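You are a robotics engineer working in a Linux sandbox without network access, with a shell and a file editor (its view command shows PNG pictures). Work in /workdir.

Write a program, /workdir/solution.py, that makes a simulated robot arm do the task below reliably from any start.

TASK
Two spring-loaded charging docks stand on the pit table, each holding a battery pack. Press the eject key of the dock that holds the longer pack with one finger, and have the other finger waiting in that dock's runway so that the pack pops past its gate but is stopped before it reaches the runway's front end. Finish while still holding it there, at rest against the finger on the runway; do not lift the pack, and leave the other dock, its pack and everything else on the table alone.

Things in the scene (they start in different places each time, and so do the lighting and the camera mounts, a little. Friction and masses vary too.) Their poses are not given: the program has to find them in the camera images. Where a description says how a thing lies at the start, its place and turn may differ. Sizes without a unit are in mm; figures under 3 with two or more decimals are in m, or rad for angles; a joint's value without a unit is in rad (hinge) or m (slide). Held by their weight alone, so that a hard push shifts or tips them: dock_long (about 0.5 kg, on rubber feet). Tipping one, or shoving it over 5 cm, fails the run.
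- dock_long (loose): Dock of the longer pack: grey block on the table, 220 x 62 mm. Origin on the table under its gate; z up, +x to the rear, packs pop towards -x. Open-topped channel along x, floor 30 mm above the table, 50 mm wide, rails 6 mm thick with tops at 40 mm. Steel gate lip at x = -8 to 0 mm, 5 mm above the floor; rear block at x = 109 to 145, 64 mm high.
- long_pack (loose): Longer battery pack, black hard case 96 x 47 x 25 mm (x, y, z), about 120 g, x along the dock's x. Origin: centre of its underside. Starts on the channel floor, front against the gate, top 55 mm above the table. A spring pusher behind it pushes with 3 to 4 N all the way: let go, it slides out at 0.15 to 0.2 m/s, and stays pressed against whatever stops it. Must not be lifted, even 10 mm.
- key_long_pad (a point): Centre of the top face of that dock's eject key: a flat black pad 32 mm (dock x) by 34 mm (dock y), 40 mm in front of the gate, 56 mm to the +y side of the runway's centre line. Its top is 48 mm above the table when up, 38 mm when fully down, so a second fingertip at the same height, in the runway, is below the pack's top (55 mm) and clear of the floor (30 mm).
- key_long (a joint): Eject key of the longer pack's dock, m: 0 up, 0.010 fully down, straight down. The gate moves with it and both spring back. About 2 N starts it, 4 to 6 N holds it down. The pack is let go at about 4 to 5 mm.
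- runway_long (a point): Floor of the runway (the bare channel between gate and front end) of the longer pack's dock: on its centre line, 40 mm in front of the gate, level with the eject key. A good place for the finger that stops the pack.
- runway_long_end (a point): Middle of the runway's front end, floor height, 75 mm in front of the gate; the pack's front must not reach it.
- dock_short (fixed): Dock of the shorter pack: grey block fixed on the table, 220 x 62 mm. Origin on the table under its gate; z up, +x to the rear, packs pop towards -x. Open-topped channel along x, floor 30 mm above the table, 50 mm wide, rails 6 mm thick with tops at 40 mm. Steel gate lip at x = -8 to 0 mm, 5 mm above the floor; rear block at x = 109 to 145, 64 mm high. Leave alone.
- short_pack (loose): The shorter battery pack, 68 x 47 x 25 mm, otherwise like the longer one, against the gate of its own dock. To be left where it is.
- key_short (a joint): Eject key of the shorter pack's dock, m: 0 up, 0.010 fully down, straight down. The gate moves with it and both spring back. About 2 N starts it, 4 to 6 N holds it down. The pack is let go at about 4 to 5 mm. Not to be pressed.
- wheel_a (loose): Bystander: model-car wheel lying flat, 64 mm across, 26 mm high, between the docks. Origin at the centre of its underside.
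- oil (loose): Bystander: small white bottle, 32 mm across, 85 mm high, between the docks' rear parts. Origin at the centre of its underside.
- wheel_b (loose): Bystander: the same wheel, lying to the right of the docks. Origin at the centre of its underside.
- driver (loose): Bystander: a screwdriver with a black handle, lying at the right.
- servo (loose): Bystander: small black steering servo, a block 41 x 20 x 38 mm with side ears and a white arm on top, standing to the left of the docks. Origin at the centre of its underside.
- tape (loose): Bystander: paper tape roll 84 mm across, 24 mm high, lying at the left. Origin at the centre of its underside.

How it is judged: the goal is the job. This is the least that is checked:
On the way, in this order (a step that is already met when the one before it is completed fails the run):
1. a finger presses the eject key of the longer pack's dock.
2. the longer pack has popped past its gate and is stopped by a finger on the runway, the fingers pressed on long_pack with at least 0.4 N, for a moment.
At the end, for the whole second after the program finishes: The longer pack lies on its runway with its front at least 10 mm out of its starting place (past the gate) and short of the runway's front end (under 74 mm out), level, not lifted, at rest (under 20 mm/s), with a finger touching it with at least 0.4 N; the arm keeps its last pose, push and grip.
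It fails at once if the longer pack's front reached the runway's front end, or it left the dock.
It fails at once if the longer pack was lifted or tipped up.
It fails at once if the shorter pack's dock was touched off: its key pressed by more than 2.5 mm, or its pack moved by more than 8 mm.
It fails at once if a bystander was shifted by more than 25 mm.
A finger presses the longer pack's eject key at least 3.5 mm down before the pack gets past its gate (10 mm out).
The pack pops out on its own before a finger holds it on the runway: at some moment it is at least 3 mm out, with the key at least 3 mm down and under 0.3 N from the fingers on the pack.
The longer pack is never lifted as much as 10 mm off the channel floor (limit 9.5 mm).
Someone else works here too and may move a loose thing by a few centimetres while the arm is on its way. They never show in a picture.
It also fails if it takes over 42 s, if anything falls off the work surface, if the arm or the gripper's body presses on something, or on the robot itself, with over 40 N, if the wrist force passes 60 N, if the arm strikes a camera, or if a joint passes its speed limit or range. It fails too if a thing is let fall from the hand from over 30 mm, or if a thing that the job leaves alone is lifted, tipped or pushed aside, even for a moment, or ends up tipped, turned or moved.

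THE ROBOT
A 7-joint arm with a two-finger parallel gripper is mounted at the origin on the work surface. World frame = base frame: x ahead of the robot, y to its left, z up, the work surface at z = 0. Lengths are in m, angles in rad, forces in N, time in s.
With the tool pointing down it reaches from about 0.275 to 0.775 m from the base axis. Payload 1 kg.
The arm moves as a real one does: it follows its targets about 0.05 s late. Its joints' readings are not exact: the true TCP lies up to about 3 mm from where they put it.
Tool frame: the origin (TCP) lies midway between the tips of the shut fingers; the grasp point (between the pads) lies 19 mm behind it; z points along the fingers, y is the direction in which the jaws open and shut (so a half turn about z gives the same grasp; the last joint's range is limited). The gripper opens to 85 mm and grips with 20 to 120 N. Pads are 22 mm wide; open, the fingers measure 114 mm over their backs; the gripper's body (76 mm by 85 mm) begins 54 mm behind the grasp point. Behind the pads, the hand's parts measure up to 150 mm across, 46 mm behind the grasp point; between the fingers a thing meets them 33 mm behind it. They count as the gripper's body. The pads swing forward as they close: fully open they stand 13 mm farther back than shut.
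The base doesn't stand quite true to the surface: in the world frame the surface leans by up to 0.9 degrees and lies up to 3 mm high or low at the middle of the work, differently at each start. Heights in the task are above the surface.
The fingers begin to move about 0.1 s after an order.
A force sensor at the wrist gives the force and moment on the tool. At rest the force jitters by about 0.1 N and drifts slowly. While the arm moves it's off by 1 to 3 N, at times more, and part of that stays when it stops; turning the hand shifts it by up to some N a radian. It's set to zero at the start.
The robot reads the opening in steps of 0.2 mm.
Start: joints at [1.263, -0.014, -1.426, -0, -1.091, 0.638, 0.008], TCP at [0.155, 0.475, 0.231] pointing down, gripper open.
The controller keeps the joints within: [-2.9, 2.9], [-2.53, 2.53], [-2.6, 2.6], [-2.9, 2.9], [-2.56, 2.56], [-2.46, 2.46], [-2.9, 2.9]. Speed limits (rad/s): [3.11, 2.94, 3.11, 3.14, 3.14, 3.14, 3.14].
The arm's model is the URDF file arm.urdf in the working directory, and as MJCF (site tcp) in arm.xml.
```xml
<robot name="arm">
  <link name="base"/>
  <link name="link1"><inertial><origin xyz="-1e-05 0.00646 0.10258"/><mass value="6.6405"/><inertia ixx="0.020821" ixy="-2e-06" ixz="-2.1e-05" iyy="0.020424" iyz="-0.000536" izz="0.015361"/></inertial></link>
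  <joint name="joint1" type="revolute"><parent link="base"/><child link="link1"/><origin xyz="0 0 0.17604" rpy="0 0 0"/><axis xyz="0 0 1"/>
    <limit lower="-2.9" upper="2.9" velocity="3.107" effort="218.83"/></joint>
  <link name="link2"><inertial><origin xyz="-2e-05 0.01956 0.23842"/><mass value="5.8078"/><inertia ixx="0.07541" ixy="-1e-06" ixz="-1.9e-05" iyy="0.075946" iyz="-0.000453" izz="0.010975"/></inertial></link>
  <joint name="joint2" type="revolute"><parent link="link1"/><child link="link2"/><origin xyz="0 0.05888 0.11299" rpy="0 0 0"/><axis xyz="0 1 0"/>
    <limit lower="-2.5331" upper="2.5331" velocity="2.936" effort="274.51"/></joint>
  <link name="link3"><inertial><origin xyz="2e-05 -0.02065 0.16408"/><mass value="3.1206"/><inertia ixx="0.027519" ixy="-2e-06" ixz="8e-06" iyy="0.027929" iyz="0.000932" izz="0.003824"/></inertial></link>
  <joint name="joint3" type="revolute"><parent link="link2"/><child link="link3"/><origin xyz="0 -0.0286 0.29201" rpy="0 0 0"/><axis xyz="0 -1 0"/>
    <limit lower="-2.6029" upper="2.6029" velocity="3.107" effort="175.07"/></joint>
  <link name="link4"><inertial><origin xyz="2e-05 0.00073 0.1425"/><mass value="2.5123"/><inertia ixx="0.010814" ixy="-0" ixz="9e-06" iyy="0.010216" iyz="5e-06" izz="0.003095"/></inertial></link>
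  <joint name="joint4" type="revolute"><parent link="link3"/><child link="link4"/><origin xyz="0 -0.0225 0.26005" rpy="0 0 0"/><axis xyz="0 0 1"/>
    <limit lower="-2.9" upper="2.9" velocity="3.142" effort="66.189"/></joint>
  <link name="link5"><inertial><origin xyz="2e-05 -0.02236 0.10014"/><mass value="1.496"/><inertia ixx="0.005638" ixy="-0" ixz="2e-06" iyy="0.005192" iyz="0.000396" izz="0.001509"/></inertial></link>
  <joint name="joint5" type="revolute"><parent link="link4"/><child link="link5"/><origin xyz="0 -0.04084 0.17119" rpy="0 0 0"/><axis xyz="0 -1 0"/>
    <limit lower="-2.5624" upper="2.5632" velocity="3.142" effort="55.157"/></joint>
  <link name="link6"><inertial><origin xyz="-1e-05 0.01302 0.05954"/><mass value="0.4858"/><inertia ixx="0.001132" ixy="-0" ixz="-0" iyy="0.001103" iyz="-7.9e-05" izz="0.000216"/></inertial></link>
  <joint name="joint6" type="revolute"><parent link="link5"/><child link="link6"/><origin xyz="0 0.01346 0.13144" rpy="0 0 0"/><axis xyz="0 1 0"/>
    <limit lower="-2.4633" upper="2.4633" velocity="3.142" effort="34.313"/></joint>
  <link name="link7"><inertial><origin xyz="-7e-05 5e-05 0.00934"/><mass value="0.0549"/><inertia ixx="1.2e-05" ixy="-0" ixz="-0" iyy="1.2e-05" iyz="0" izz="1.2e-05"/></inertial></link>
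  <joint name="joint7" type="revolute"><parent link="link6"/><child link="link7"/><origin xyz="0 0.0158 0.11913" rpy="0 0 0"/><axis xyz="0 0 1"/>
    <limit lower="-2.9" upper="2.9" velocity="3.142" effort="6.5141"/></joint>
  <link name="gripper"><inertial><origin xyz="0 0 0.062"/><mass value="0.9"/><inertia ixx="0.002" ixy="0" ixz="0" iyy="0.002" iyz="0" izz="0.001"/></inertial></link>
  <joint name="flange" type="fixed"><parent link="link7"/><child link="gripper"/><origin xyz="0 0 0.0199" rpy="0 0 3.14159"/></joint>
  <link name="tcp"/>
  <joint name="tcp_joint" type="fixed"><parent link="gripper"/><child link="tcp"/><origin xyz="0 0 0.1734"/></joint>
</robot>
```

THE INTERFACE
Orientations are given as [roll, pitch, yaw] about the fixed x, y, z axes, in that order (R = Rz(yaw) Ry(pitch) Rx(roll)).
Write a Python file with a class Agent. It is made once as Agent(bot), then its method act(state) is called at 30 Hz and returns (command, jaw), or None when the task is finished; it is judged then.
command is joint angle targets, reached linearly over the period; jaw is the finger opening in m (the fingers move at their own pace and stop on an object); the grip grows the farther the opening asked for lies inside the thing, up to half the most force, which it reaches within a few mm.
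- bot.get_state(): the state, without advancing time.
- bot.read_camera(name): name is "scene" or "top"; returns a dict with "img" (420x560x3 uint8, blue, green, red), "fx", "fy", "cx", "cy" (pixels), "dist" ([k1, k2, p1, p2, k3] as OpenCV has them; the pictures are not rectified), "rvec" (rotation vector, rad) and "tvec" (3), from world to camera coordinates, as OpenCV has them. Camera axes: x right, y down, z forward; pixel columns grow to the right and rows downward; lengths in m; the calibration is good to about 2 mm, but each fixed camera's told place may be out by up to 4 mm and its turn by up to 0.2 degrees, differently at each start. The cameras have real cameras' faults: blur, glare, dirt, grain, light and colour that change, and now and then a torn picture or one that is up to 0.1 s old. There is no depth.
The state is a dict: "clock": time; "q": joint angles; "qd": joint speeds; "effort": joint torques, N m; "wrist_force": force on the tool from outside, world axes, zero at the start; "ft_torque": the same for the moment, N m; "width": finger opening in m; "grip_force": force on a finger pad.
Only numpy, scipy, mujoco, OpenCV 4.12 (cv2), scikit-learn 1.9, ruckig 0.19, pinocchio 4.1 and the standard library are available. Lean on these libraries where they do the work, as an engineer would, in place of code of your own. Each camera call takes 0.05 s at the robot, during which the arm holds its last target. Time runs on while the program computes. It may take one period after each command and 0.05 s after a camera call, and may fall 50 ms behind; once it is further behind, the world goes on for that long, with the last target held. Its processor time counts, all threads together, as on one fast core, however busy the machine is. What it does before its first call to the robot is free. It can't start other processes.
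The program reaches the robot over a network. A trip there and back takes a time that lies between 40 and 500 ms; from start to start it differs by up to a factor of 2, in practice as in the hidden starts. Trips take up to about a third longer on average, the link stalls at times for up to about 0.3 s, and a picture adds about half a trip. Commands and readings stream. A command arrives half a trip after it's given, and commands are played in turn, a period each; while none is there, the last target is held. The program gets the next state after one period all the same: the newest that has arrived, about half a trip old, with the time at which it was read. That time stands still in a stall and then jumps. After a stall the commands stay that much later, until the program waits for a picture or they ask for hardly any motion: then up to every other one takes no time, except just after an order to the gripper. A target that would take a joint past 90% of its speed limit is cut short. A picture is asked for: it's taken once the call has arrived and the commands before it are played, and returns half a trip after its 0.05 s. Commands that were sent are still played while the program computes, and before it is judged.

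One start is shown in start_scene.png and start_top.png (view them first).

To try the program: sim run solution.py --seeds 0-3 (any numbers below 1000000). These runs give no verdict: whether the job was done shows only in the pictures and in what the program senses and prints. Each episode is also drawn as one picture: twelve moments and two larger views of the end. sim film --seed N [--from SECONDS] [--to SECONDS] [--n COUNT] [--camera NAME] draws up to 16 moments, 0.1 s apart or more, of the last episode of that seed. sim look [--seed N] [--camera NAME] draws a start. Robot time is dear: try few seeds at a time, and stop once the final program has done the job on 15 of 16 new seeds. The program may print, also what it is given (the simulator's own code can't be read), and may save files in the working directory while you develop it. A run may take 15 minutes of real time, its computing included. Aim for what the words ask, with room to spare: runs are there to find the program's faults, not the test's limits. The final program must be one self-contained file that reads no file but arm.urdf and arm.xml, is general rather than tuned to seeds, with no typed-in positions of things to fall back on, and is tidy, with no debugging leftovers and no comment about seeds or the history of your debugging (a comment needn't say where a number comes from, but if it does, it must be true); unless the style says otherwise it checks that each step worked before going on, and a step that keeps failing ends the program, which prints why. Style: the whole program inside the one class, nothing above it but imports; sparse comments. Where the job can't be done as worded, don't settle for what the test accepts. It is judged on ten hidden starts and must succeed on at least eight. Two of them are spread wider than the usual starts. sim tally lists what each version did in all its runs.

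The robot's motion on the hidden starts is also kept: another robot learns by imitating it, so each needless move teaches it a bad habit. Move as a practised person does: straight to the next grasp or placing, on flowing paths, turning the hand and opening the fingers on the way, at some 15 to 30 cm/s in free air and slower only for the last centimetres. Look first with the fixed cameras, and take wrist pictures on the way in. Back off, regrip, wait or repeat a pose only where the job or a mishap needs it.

View /workdir/start_scene.png

View /workdir/start_top.png

```bash
cd /workdir; ls -la; cat arm.xml; sim --help; nproc
```

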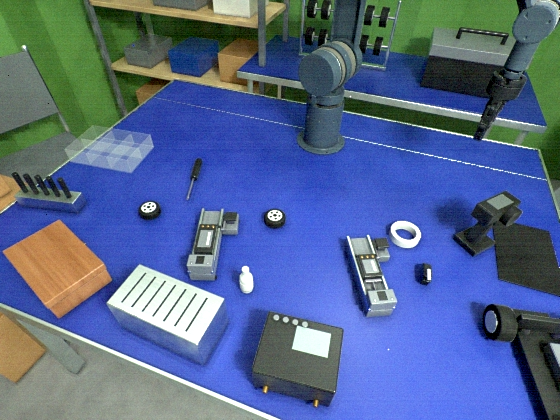

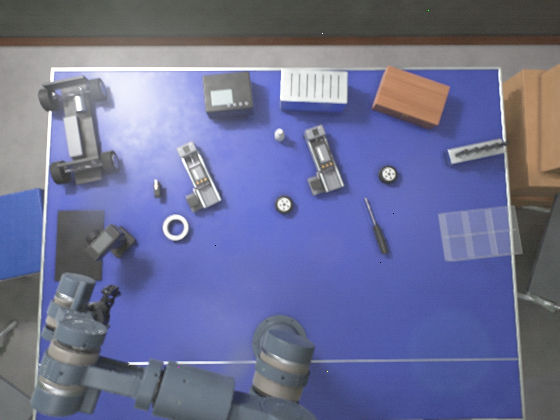

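```text
total 800
drwxr-xr-x  3 agent agent   4096 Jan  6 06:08 .
drwxr-xr-x 23 root  root    4096 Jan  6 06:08 ..
-rw-r--r--  1 agent agent   3490 Jan  1  1970 arm.urdf
-rw-r--r--  1 agent agent   2422 Jan  1  1970 arm.xml
drwxr-xr-x  2 agent agent   4096 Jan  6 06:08 pics
-rw-r--r--  1 agent agent 451188 Jan  1  1970 start_scene.png
-rw-r--r--  1 agent agent 343451 Jan  1  1970 start_top.png
<mujoco model="arm">
  <compiler angle="radian" eulerseq="XYZ"/>
  <worldbody>
    <body name="link1" pos="0 0 0.17604" euler="0 0 0">
      <joint name="joint1" axis="0 0 1" range="-2.9 2.9" armature="6.94"/>
      <inertial pos="-1e-05 0.00646 0.10258" mass="6.6405" fullinertia="0.020821 0.020424 0.015361 -2e-06 -2.1e-05 -0.000536"/>
      <body name="link2" pos="0 0.05888 0.11299" euler="0 0 0">
        <joint name="joint2" axis="0 1 0" range="-2.5331 2.5331" armature="11.4"/>
        <inertial pos="-2e-05 0.01956 0.23842" mass="5.8078" fullinertia="0.07541 0.075946 0.010975 -1e-06 -1.9e-05 -0.000453"/>
        <body name="link3" pos="0 -0.0286 0.29201" euler="0 0 0">
          <joint name="joint3" axis="0 -1 0" range="-2.6029 2.6029" armature="6.5"/>
          <inertial pos="2e-05 -0.02065 0.16408" mass="3.1206" fullinertia="0.027519 0.027929 0.003824 -2e-06 8e-06 0.000932"/>
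          <body name="link4" pos="0 -0.0225 0.26005" euler="0 0 0">
            <joint name="joint4" axis="0 0 1" range="-2.9 2.9" armature="0.845"/>
            <inertial pos="2e-05 0.00073 0.1425" mass="2.5123" fullinertia="0.010814 0.010216 0.003095 -0 9e-06 5e-06"/>
            <body name="link5" pos="0 -0.04084 0.17119" euler="0 0 0">
              <joint name="joint5" axis="0 -1 0" range="-2.5624 2.5632" armature="0.418"/>
              <inertial pos="2e-05 -0.02236 0.10014" mass="1.496" fullinertia="0.005638 0.005192 0.001509 -0 2e-06 0.000396"/>
              <body name="link6" pos="0 0.01346 0.13144" euler="0 0 0">
                <joint name="joint6" axis="0 1 0" range="-2.4633 2.4633" armature="0.24"/>
                <inertial pos="-1e-05 0.01302 0.05954" mass="0.4858" fullinertia="0.001132 0.001103 0.000216 -0 -0 -7.9e-05"/>
                <body name="link7" pos="0 0.0158 0.11913" euler="0 0 0">
                  <joint name="joint7" axis="0 0 1" range="-2.9 2.9" armature="0.0121"/>
                  <inertial pos="-7e-05 5e-05 0.00934" mass="0.0549" fullinertia="1.2e-05 1.2e-05 1.2e-05 -0 -0 0"/>
                  <body name="gripper" pos="0 0 0.0199" euler="0 0 3.14159">
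                    <inertial pos="0 0 0.062" mass="0.9" diaginertia="0.002 0.002 0.001"/>
                    <site name="tcp" pos="0 0 0.1734"/>
                  </body>
                </body>
              </body>
            </body>
          </body>
        </body>
      </body>
    </body>
  </worldbody>
</mujoco>usage: sim [-h] {run,look,film,tally} ...

positional arguments:
  {run,look,film,tally}

options:
  -h, --help            show this help message and exit
4
```

```bash
cd /workdir; sim run --help; sim look --help; sim film --help; sim tally --help; ls pics
cat > grab.py <<'E'
import numpy as np, pickle, time, os
class Agent:
    def __init__(s, bot):
        s.bot=bot
        out={'state':bot.get_state(),'top':[],'scene':[]}
        for i in range(4):
            for c in ('top','scene'):
                out[c].append(bot.read_camera(c)); print(c, bot.get_state()['clock'])
        os.makedirs('data',exist_ok=True)
        pickle.dump(out,open('data/g_%d.pkl'%int(time.time()*1000),'wb'))
        for c in ('top','scene'):
            print({k:v for k,v in out[c][0].items() if k!='img'})
        print(out['state'])
    def act(s,st): return None
E
sim run grab.py --seeds 0-3; ls data pics
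```

```text
usage: sim run [-h] [--seeds SEEDS] [--film] program

positional arguments:
  program

options:
  -h, --help     show this help message and exit
  --seeds SEEDS
  --film
usage: sim look [-h] [--seed SEED] [--camera CAMERA]

options:
  -h, --help       show this help message and exit
  --seed SEED
  --camera CAMERA
usage: sim film [-h] [--seed SEED] [--from START] [--to STOP] [--n N]
                [--camera CAMERA]

options:
  -h, --help       show this help message and exit
  --seed SEED
  --from START
  --to STOP
  --n N
  --camera CAMERA
usage: sim tally [-h] [program]

positional arguments:
  program

options:
  -h, --help  show this help message and exit
seed 0: ran (2.87 s)
  peaks (forces smoothed over 0.04 s; joint_speed as a share of its limit): {'wrist_N': 0.03, 'joint_speed': 0.0}
  printed:
    top 0.15
    scene 0.375
    top 0.5583
    scene 0.7667
    top 0.95
    scene 1.1417
    top 1.3417
    scene 1.525
    {'fx': 428.39124999999996, 'fy': 428.39124999999996, 'cx': 276.79625000000004, 'cy': 189.97875, 'dist': array([0., 0., 0., 0., 0.]), 'rvec': array([ 2.17258438, -2.14660748,  0.11177656]), 'tvec': array([-0.00161738,  0.50605971,  1.44272286])}
    {'fx': 344.3475, 'fy': 343.9275, 'cx': 276.805, 'cy': 211.69625, 'dist': array([-0.05248,  0.06424,  0.00052,  0.00041, -0.0226 ]), 'rvec': array([ 1.51954824,  2.07469734, -0.8024453 ]), 'tvec': array([ 0.14623896, -0.30913175,  1.30583986])}
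    {'clock': 0.0, 'q': array([ 1.26259525e+00, -1.37446294e-02, -1.42676537e+00,  5.96923134e-05,
           -1.09149169e+00,  6.38383086e-01,  7.61069314e-03]), 'qd': array([-0.00187115, -0.00062582, -0.00231112, -0.0001222 ,  0.00176132,
            0.00248625,  0.00029241]), 'effort': array([-7.57113244e-02, -3.59659914e+01,  2.89791448e+01, -1.10530806e+00,
            1.90489562e+00,  1.91273182e-02,  2.25207920e-02]), 'wrist_force': array([0., 0., 0.]), 'ft_torque': array([-0.00147841, -0.00095629, -0.00222376]), 'grip_force': 0.0, 'width': 0.085407}
seed 1: ran (2.38 s)
  peaks (forces smoothed over 0.04 s; joint_speed as a share of its limit): {'wrist_N': 0.09, 'joint_speed': 0.0}
  printed:
    top 0.1167
    scene 0.2417
    top 0.3833
    scene 0.5167
    top 0.65
    scene 0.775
    top 0.9083
    scene 1.0583
    {'fx': 428.39124999999996, 'fy': 428.39124999999996, 'cx': 276.79625000000004, 'cy': 189.97875, 'dist': array([0., 0., 0., 0., 0.]), 'rvec': array([ 2.19537712, -2.1614091 ,  0.13552291]), 'tvec': array([-0.01335013,  0.51099548,  1.42796701])}
    {'fx': 344.3475, 'fy': 343.9275, 'cx': 276.805, 'cy': 211.69625, 'dist': array([-0.05248,  0.06424,  0.00052,  0.00041, -0.0226 ]), 'rvec': array([ 1.51747845,  2.11864496, -0.81992638]), 'tvec': array([ 0.17069995, -0.33786834,  1.28782502])}
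    {'clock': 0.0, 'q': array([ 1.26260730e+00, -1.37454245e-02, -1.42676249e+00,  5.48894169e-05,
           -1.09149108e+00,  6.38404134e-01,  7.59717596e-03]), 'qd': array([-0.00152606,  0.00015432,  0.00159976,  0.00144742,  0.00184423,
            0.00182951,  0.00099847]), 'effort': array([-3.84056683e-01, -3.53652328e+01,  3.65659427e+01, -1.34306514e+00,
            1.98262890e+00,  3.11846068e-03,  2.21417010e-02]), 'wrist_force': array([0., 0., 0.]), 'ft_torque': array([ 0.00219443, -0.00502076,  0.00148544]), 'grip_force': 0.0, 'width': 0.085407}
seed 2: ran (2.36 s)
  peaks (forces smoothed over 0.04 s; joint_speed as a share of its limit): {'wrist_N': 0.06, 'joint_speed': 0.0}
  printed:
    top 0.1
    scene 0.2417
    top 0.3667
    scene 0.5
    top 0.6333
    scene 0.7667
    top 0.9
    scene 1.0333
    {'fx': 428.39124999999996, 'fy': 428.39124999999996, 'cx': 276.79625000000004, 'cy': 189.97875, 'dist': array([0., 0., 0., 0., 0.]), 'rvec': array([ 2.14802477, -2.14632954,  0.08334646]), 'tvec': array([0.02998804, 0.49762374, 1.42187037])}
    {'fx': 344.3475, 'fy': 343.9275, 'cx': 276.805, 'cy': 211.69625, 'dist': array([-0.05248,  0.06424,  0.00052,  0.00041, -0.0226 ]), 'rvec': array([ 1.4850895 ,  2.11735808, -0.79671685]), 'tvec': array([ 0.15105685, -0.30858159,  1.28173352])}
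    {'clock': 0.0, 'q': array([ 1.26261030e+00, -1.37347999e-02, -1.42676047e+00,  5.85788337e-05,
           -1.09149675e+00,  6.38405872e-01,  7.60171684e-03]), 'qd': array([ 0.00109875,  0.00065398,  0.00100943, -0.00103826,  0.0007159 ,
            0.0004083 ,  0.00029065]), 'effort': array([-2.43841932e-03, -2.89188043e+01,  3.65503417e+01, -1.09546973e+00,
            1.89777412e+00,  2.66318289e-02, -3.93741442e-03]), 'wrist_force': array([0., 0., 0.]), 'ft_torque': array([ 0.00055266,  0.00288326, -0.00157033]), 'grip_force': 0.0, 'width': 0.085407}
seed 3: ran (2.52 s)
  peaks (forces smoothed over 0.04 s; joint_speed as a share of its limit): {'wrist_N': 0.06, 'joint_speed': 0.0}
  printed:
    top 0.1167
    scene 0.2583
    top 0.4167
    scene 0.5667
    top 0.7167
    scene 0.875
    top 1.0333
    scene 1.1833
    {'fx': 428.39124999999996, 'fy': 428.39124999999996, 'cx': 276.79625000000004, 'cy': 189.97875, 'dist': array([0., 0., 0., 0., 0.]), 'rvec': array([ 2.18451804, -2.15298289,  0.09300627]), 'tvec': array([-0.00773974,  0.48560757,  1.4595741 ])}
    {'fx': 344.3475, 'fy': 343.9275, 'cx': 276.805, 'cy': 211.69625, 'dist': array([-0.05248,  0.06424,  0.00052,  0.00041, -0.0226 ]), 'rvec': array([ 1.48842123,  2.12322274, -0.83411287]), 'tvec': array([ 0.18068391, -0.29928901,  1.28967107])}
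    {'clock': 0.0, 'q': array([ 1.26259690e+00, -1.37388876e-02, -1.42676620e+00,  5.42369852e-05,
           -1.09147960e+00,  6.38397322e-01,  7.60379045e-03]), 'qd': array([-6.58090255e-07,  9.61766756e-04, -6.65850403e-04, -7.24824001e-04,
            1.19442330e-04, -1.09454700e-03, -6.30008484e-05]), 'effort': array([ 4.00761799e-01, -3.59854010e+01,  3.65505067e+01, -1.05003369e+00,
            1.90700971e+00,  3.64852196e-02,  2.72272279e-02]), 'wrist_force': array([0., 0., 0.]), 'ft_torque': array([-0.00146049, -0.00203035, -0.00310475]), 'grip_force': 0.0, 'width': 0.085407}
4 run
data:
g_1799215776355.pkl
g_1799215776613.pkl
g_1799215776748.pkl
g_1799215777127.pkl

pics:
```

```bash
cd /workdir; cat > rect.py <<'E'
import pickle,glob,cv2,numpy as np
def proj(c,P):
    K=np.array([[c['fx'],0,c['cx']],[0,c['fy'],c['cy']],[0,0,1]])
    return cv2.projectPoints(np.asarray(P,float).reshape(-1,3),c['rvec'],c['tvec'],K,c['dist'])[0].reshape(-1,2)
def ortho(c,img,z,res=0.0006):
    xs=np.arange(0.8,0.35,-res); ys=np.arange(0.45,-0.4,-res)
    X,Y=np.meshgrid(xs,ys,indexing='ij')
    uv=proj(c,np.stack([X,Y,0*X+z],-1)).reshape(*X.shape,2).astype(np.float32)
    return cv2.remap(img,uv[...,0],uv[...,1],cv2.INTER_CUBIC)
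if __name__=='__main__':
  for i,f in enumerate(sorted(glob.glob('data/g_*'))):
    d=pickle.load(open(f,'rb'))
    o=[]
    for n in('top','scene'):
        c=d[n][0]; R=cv2.Rodrigues(c['rvec'])[0]; print(n,-R.T@c['tvec'])
        o.append(ortho(c,np.mean([x['img'] for x in d[n]],0).astype(np.uint8),0.04))
    cv2.imwrite(f'pics/o{i}.png',np.vstack(o))
E
python3 rect.py
```

View /workdir/pics/o0.png

View /workdir/pics/o1.png

```text
top [0.36131566 0.02432229 1.47283529]
scene [1.10361073 0.20806965 0.73521231]
top [ 0.34588503 -0.01471153  1.49879227]
scene [1.08962928 0.20806373 0.74490911]
top [ 0.33521104 -0.01988402  1.46883702]
scene [1.08235306 0.20423843 0.74005411]
top [ 0.341591   -0.0092495   1.49022761]
scene [1.1113386  0.18108725 0.74451322]
```

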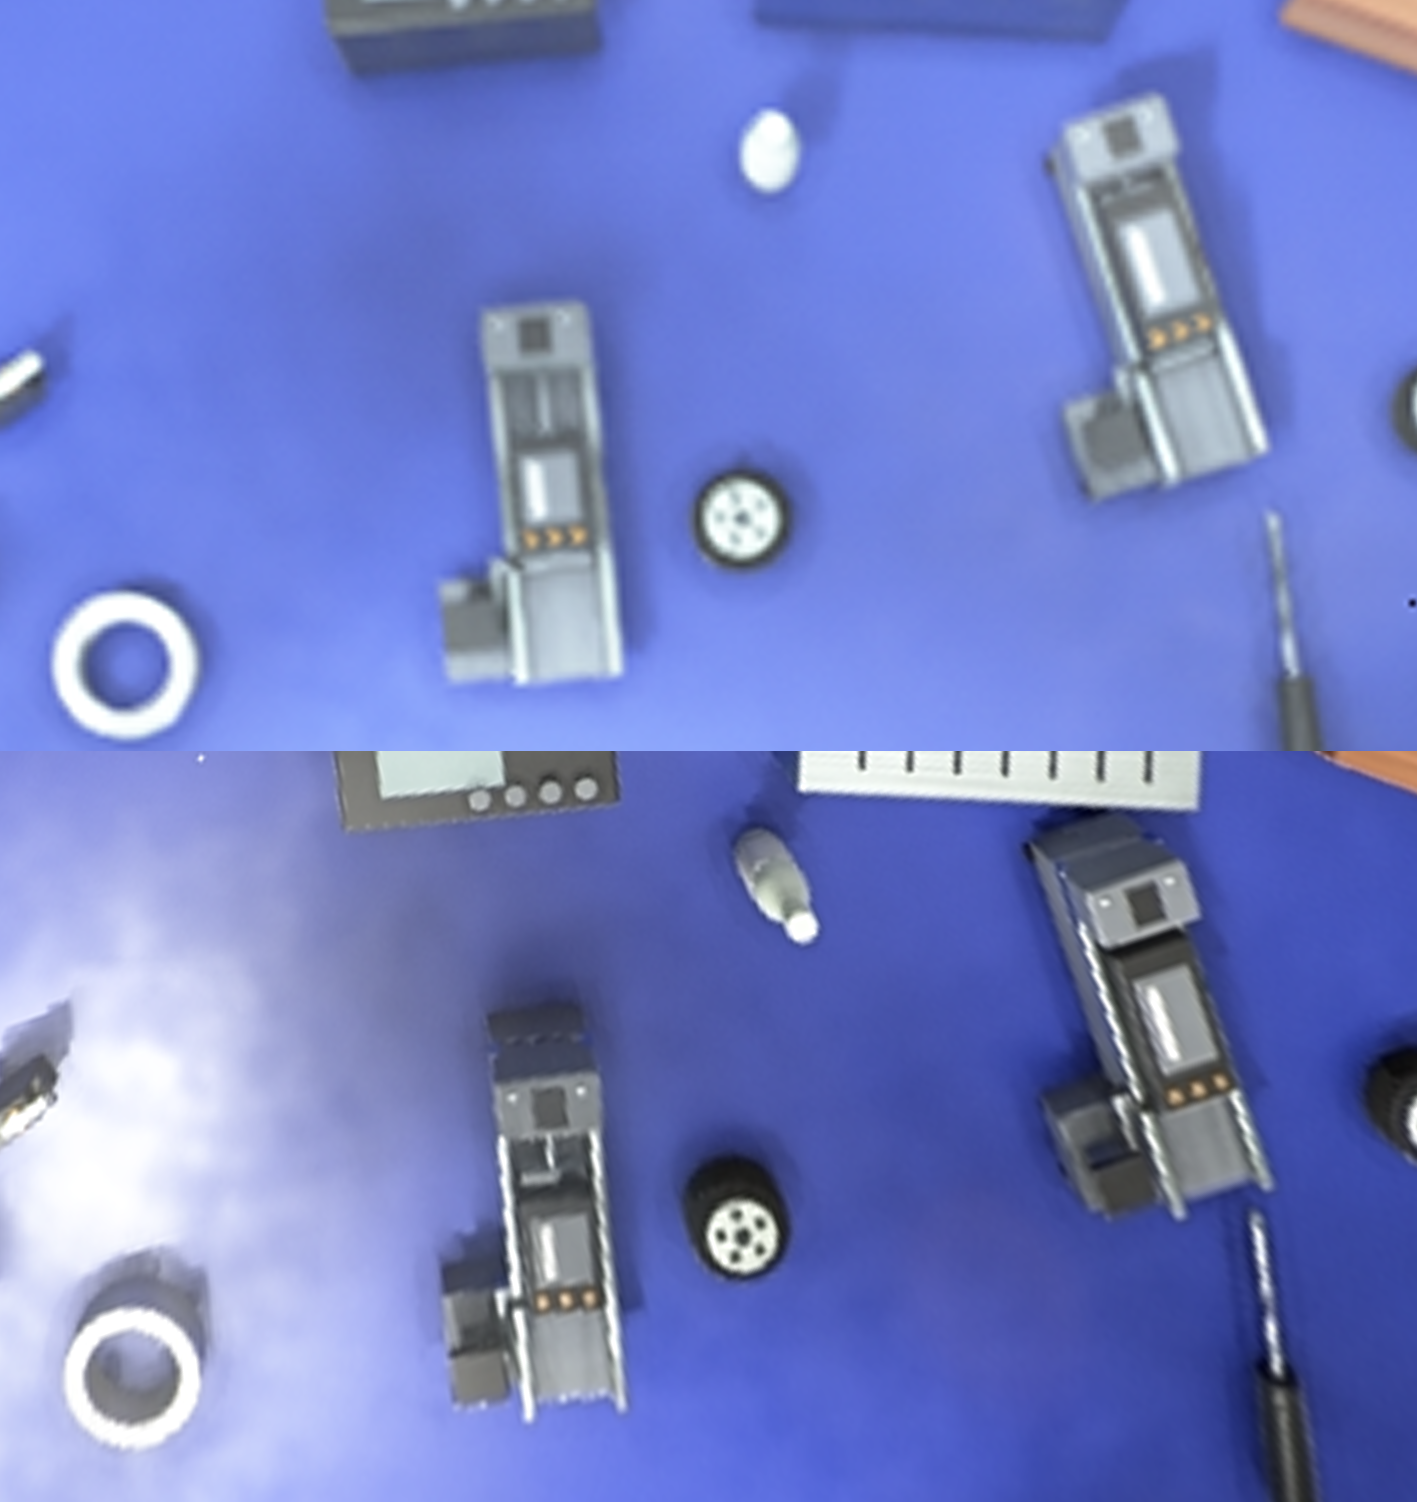

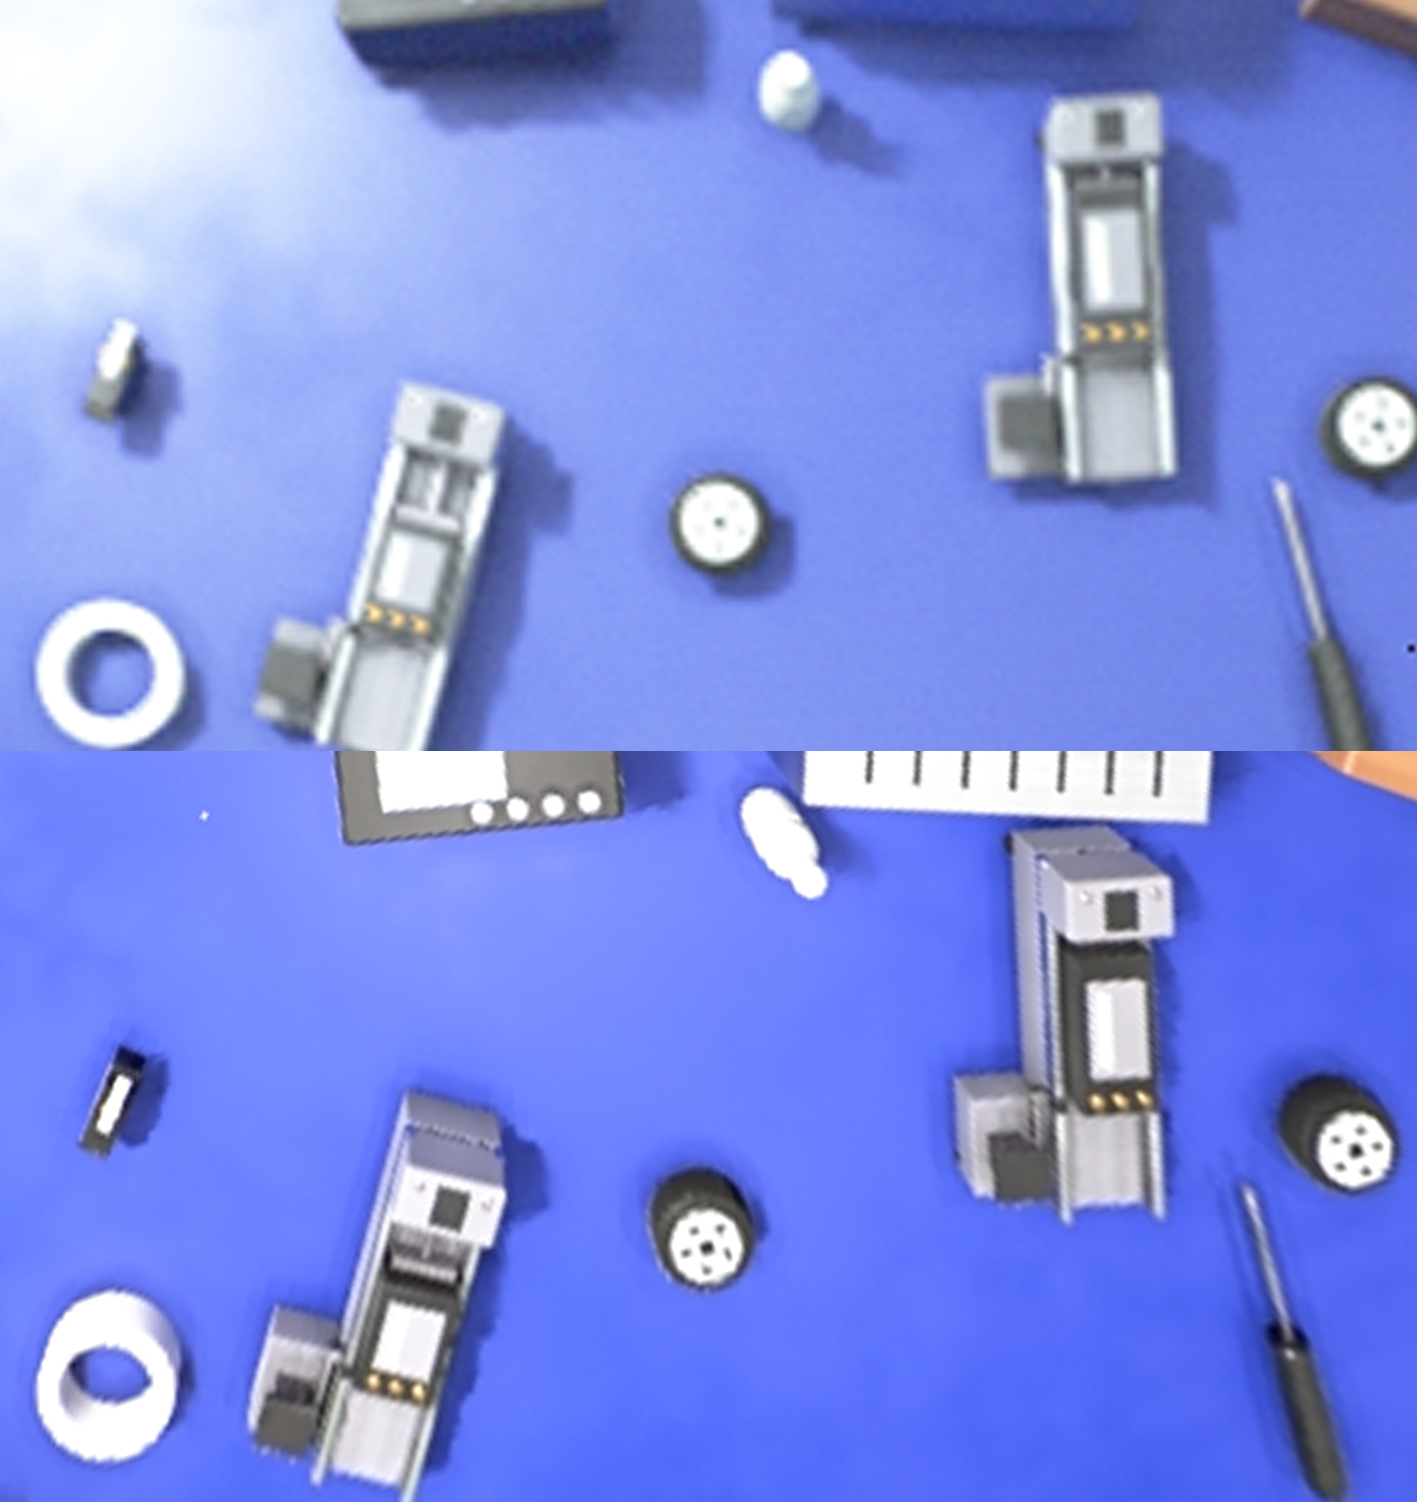

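```bash
cd /workdir; for s in 4 5 6 7 8 9 10 11 12 13 14 15; do sim look --seed $s --camera top; done; sim look --seed 4; ls pics; sim film --seed 0
```

```text
picture: /workdir/pics/look_1.png
picture: /workdir/pics/look_2.png
picture: /workdir/pics/look_3.png
picture: /workdir/pics/look_4.png
picture: /workdir/pics/look_5.png
picture: /workdir/pics/look_6.png
picture: /workdir/pics/look_7.png
picture: /workdir/pics/look_8.png
picture: /workdir/pics/look_9.png
picture: /workdir/pics/look_10.png
picture: /workdir/pics/look_11.png
picture: /workdir/pics/look_12.png
picture: /workdir/pics/look_13.png
look_1.png
look_10.png
look_11.png
look_12.png
look_13.png
look_2.png
look_3.png
look_4.png
look_5.png
look_6.png
look_7.png
look_8.png
look_9.png
o0.png
o1.png
o2.png
o3.png
picture: /workdir/pics/part_0_0.png
```

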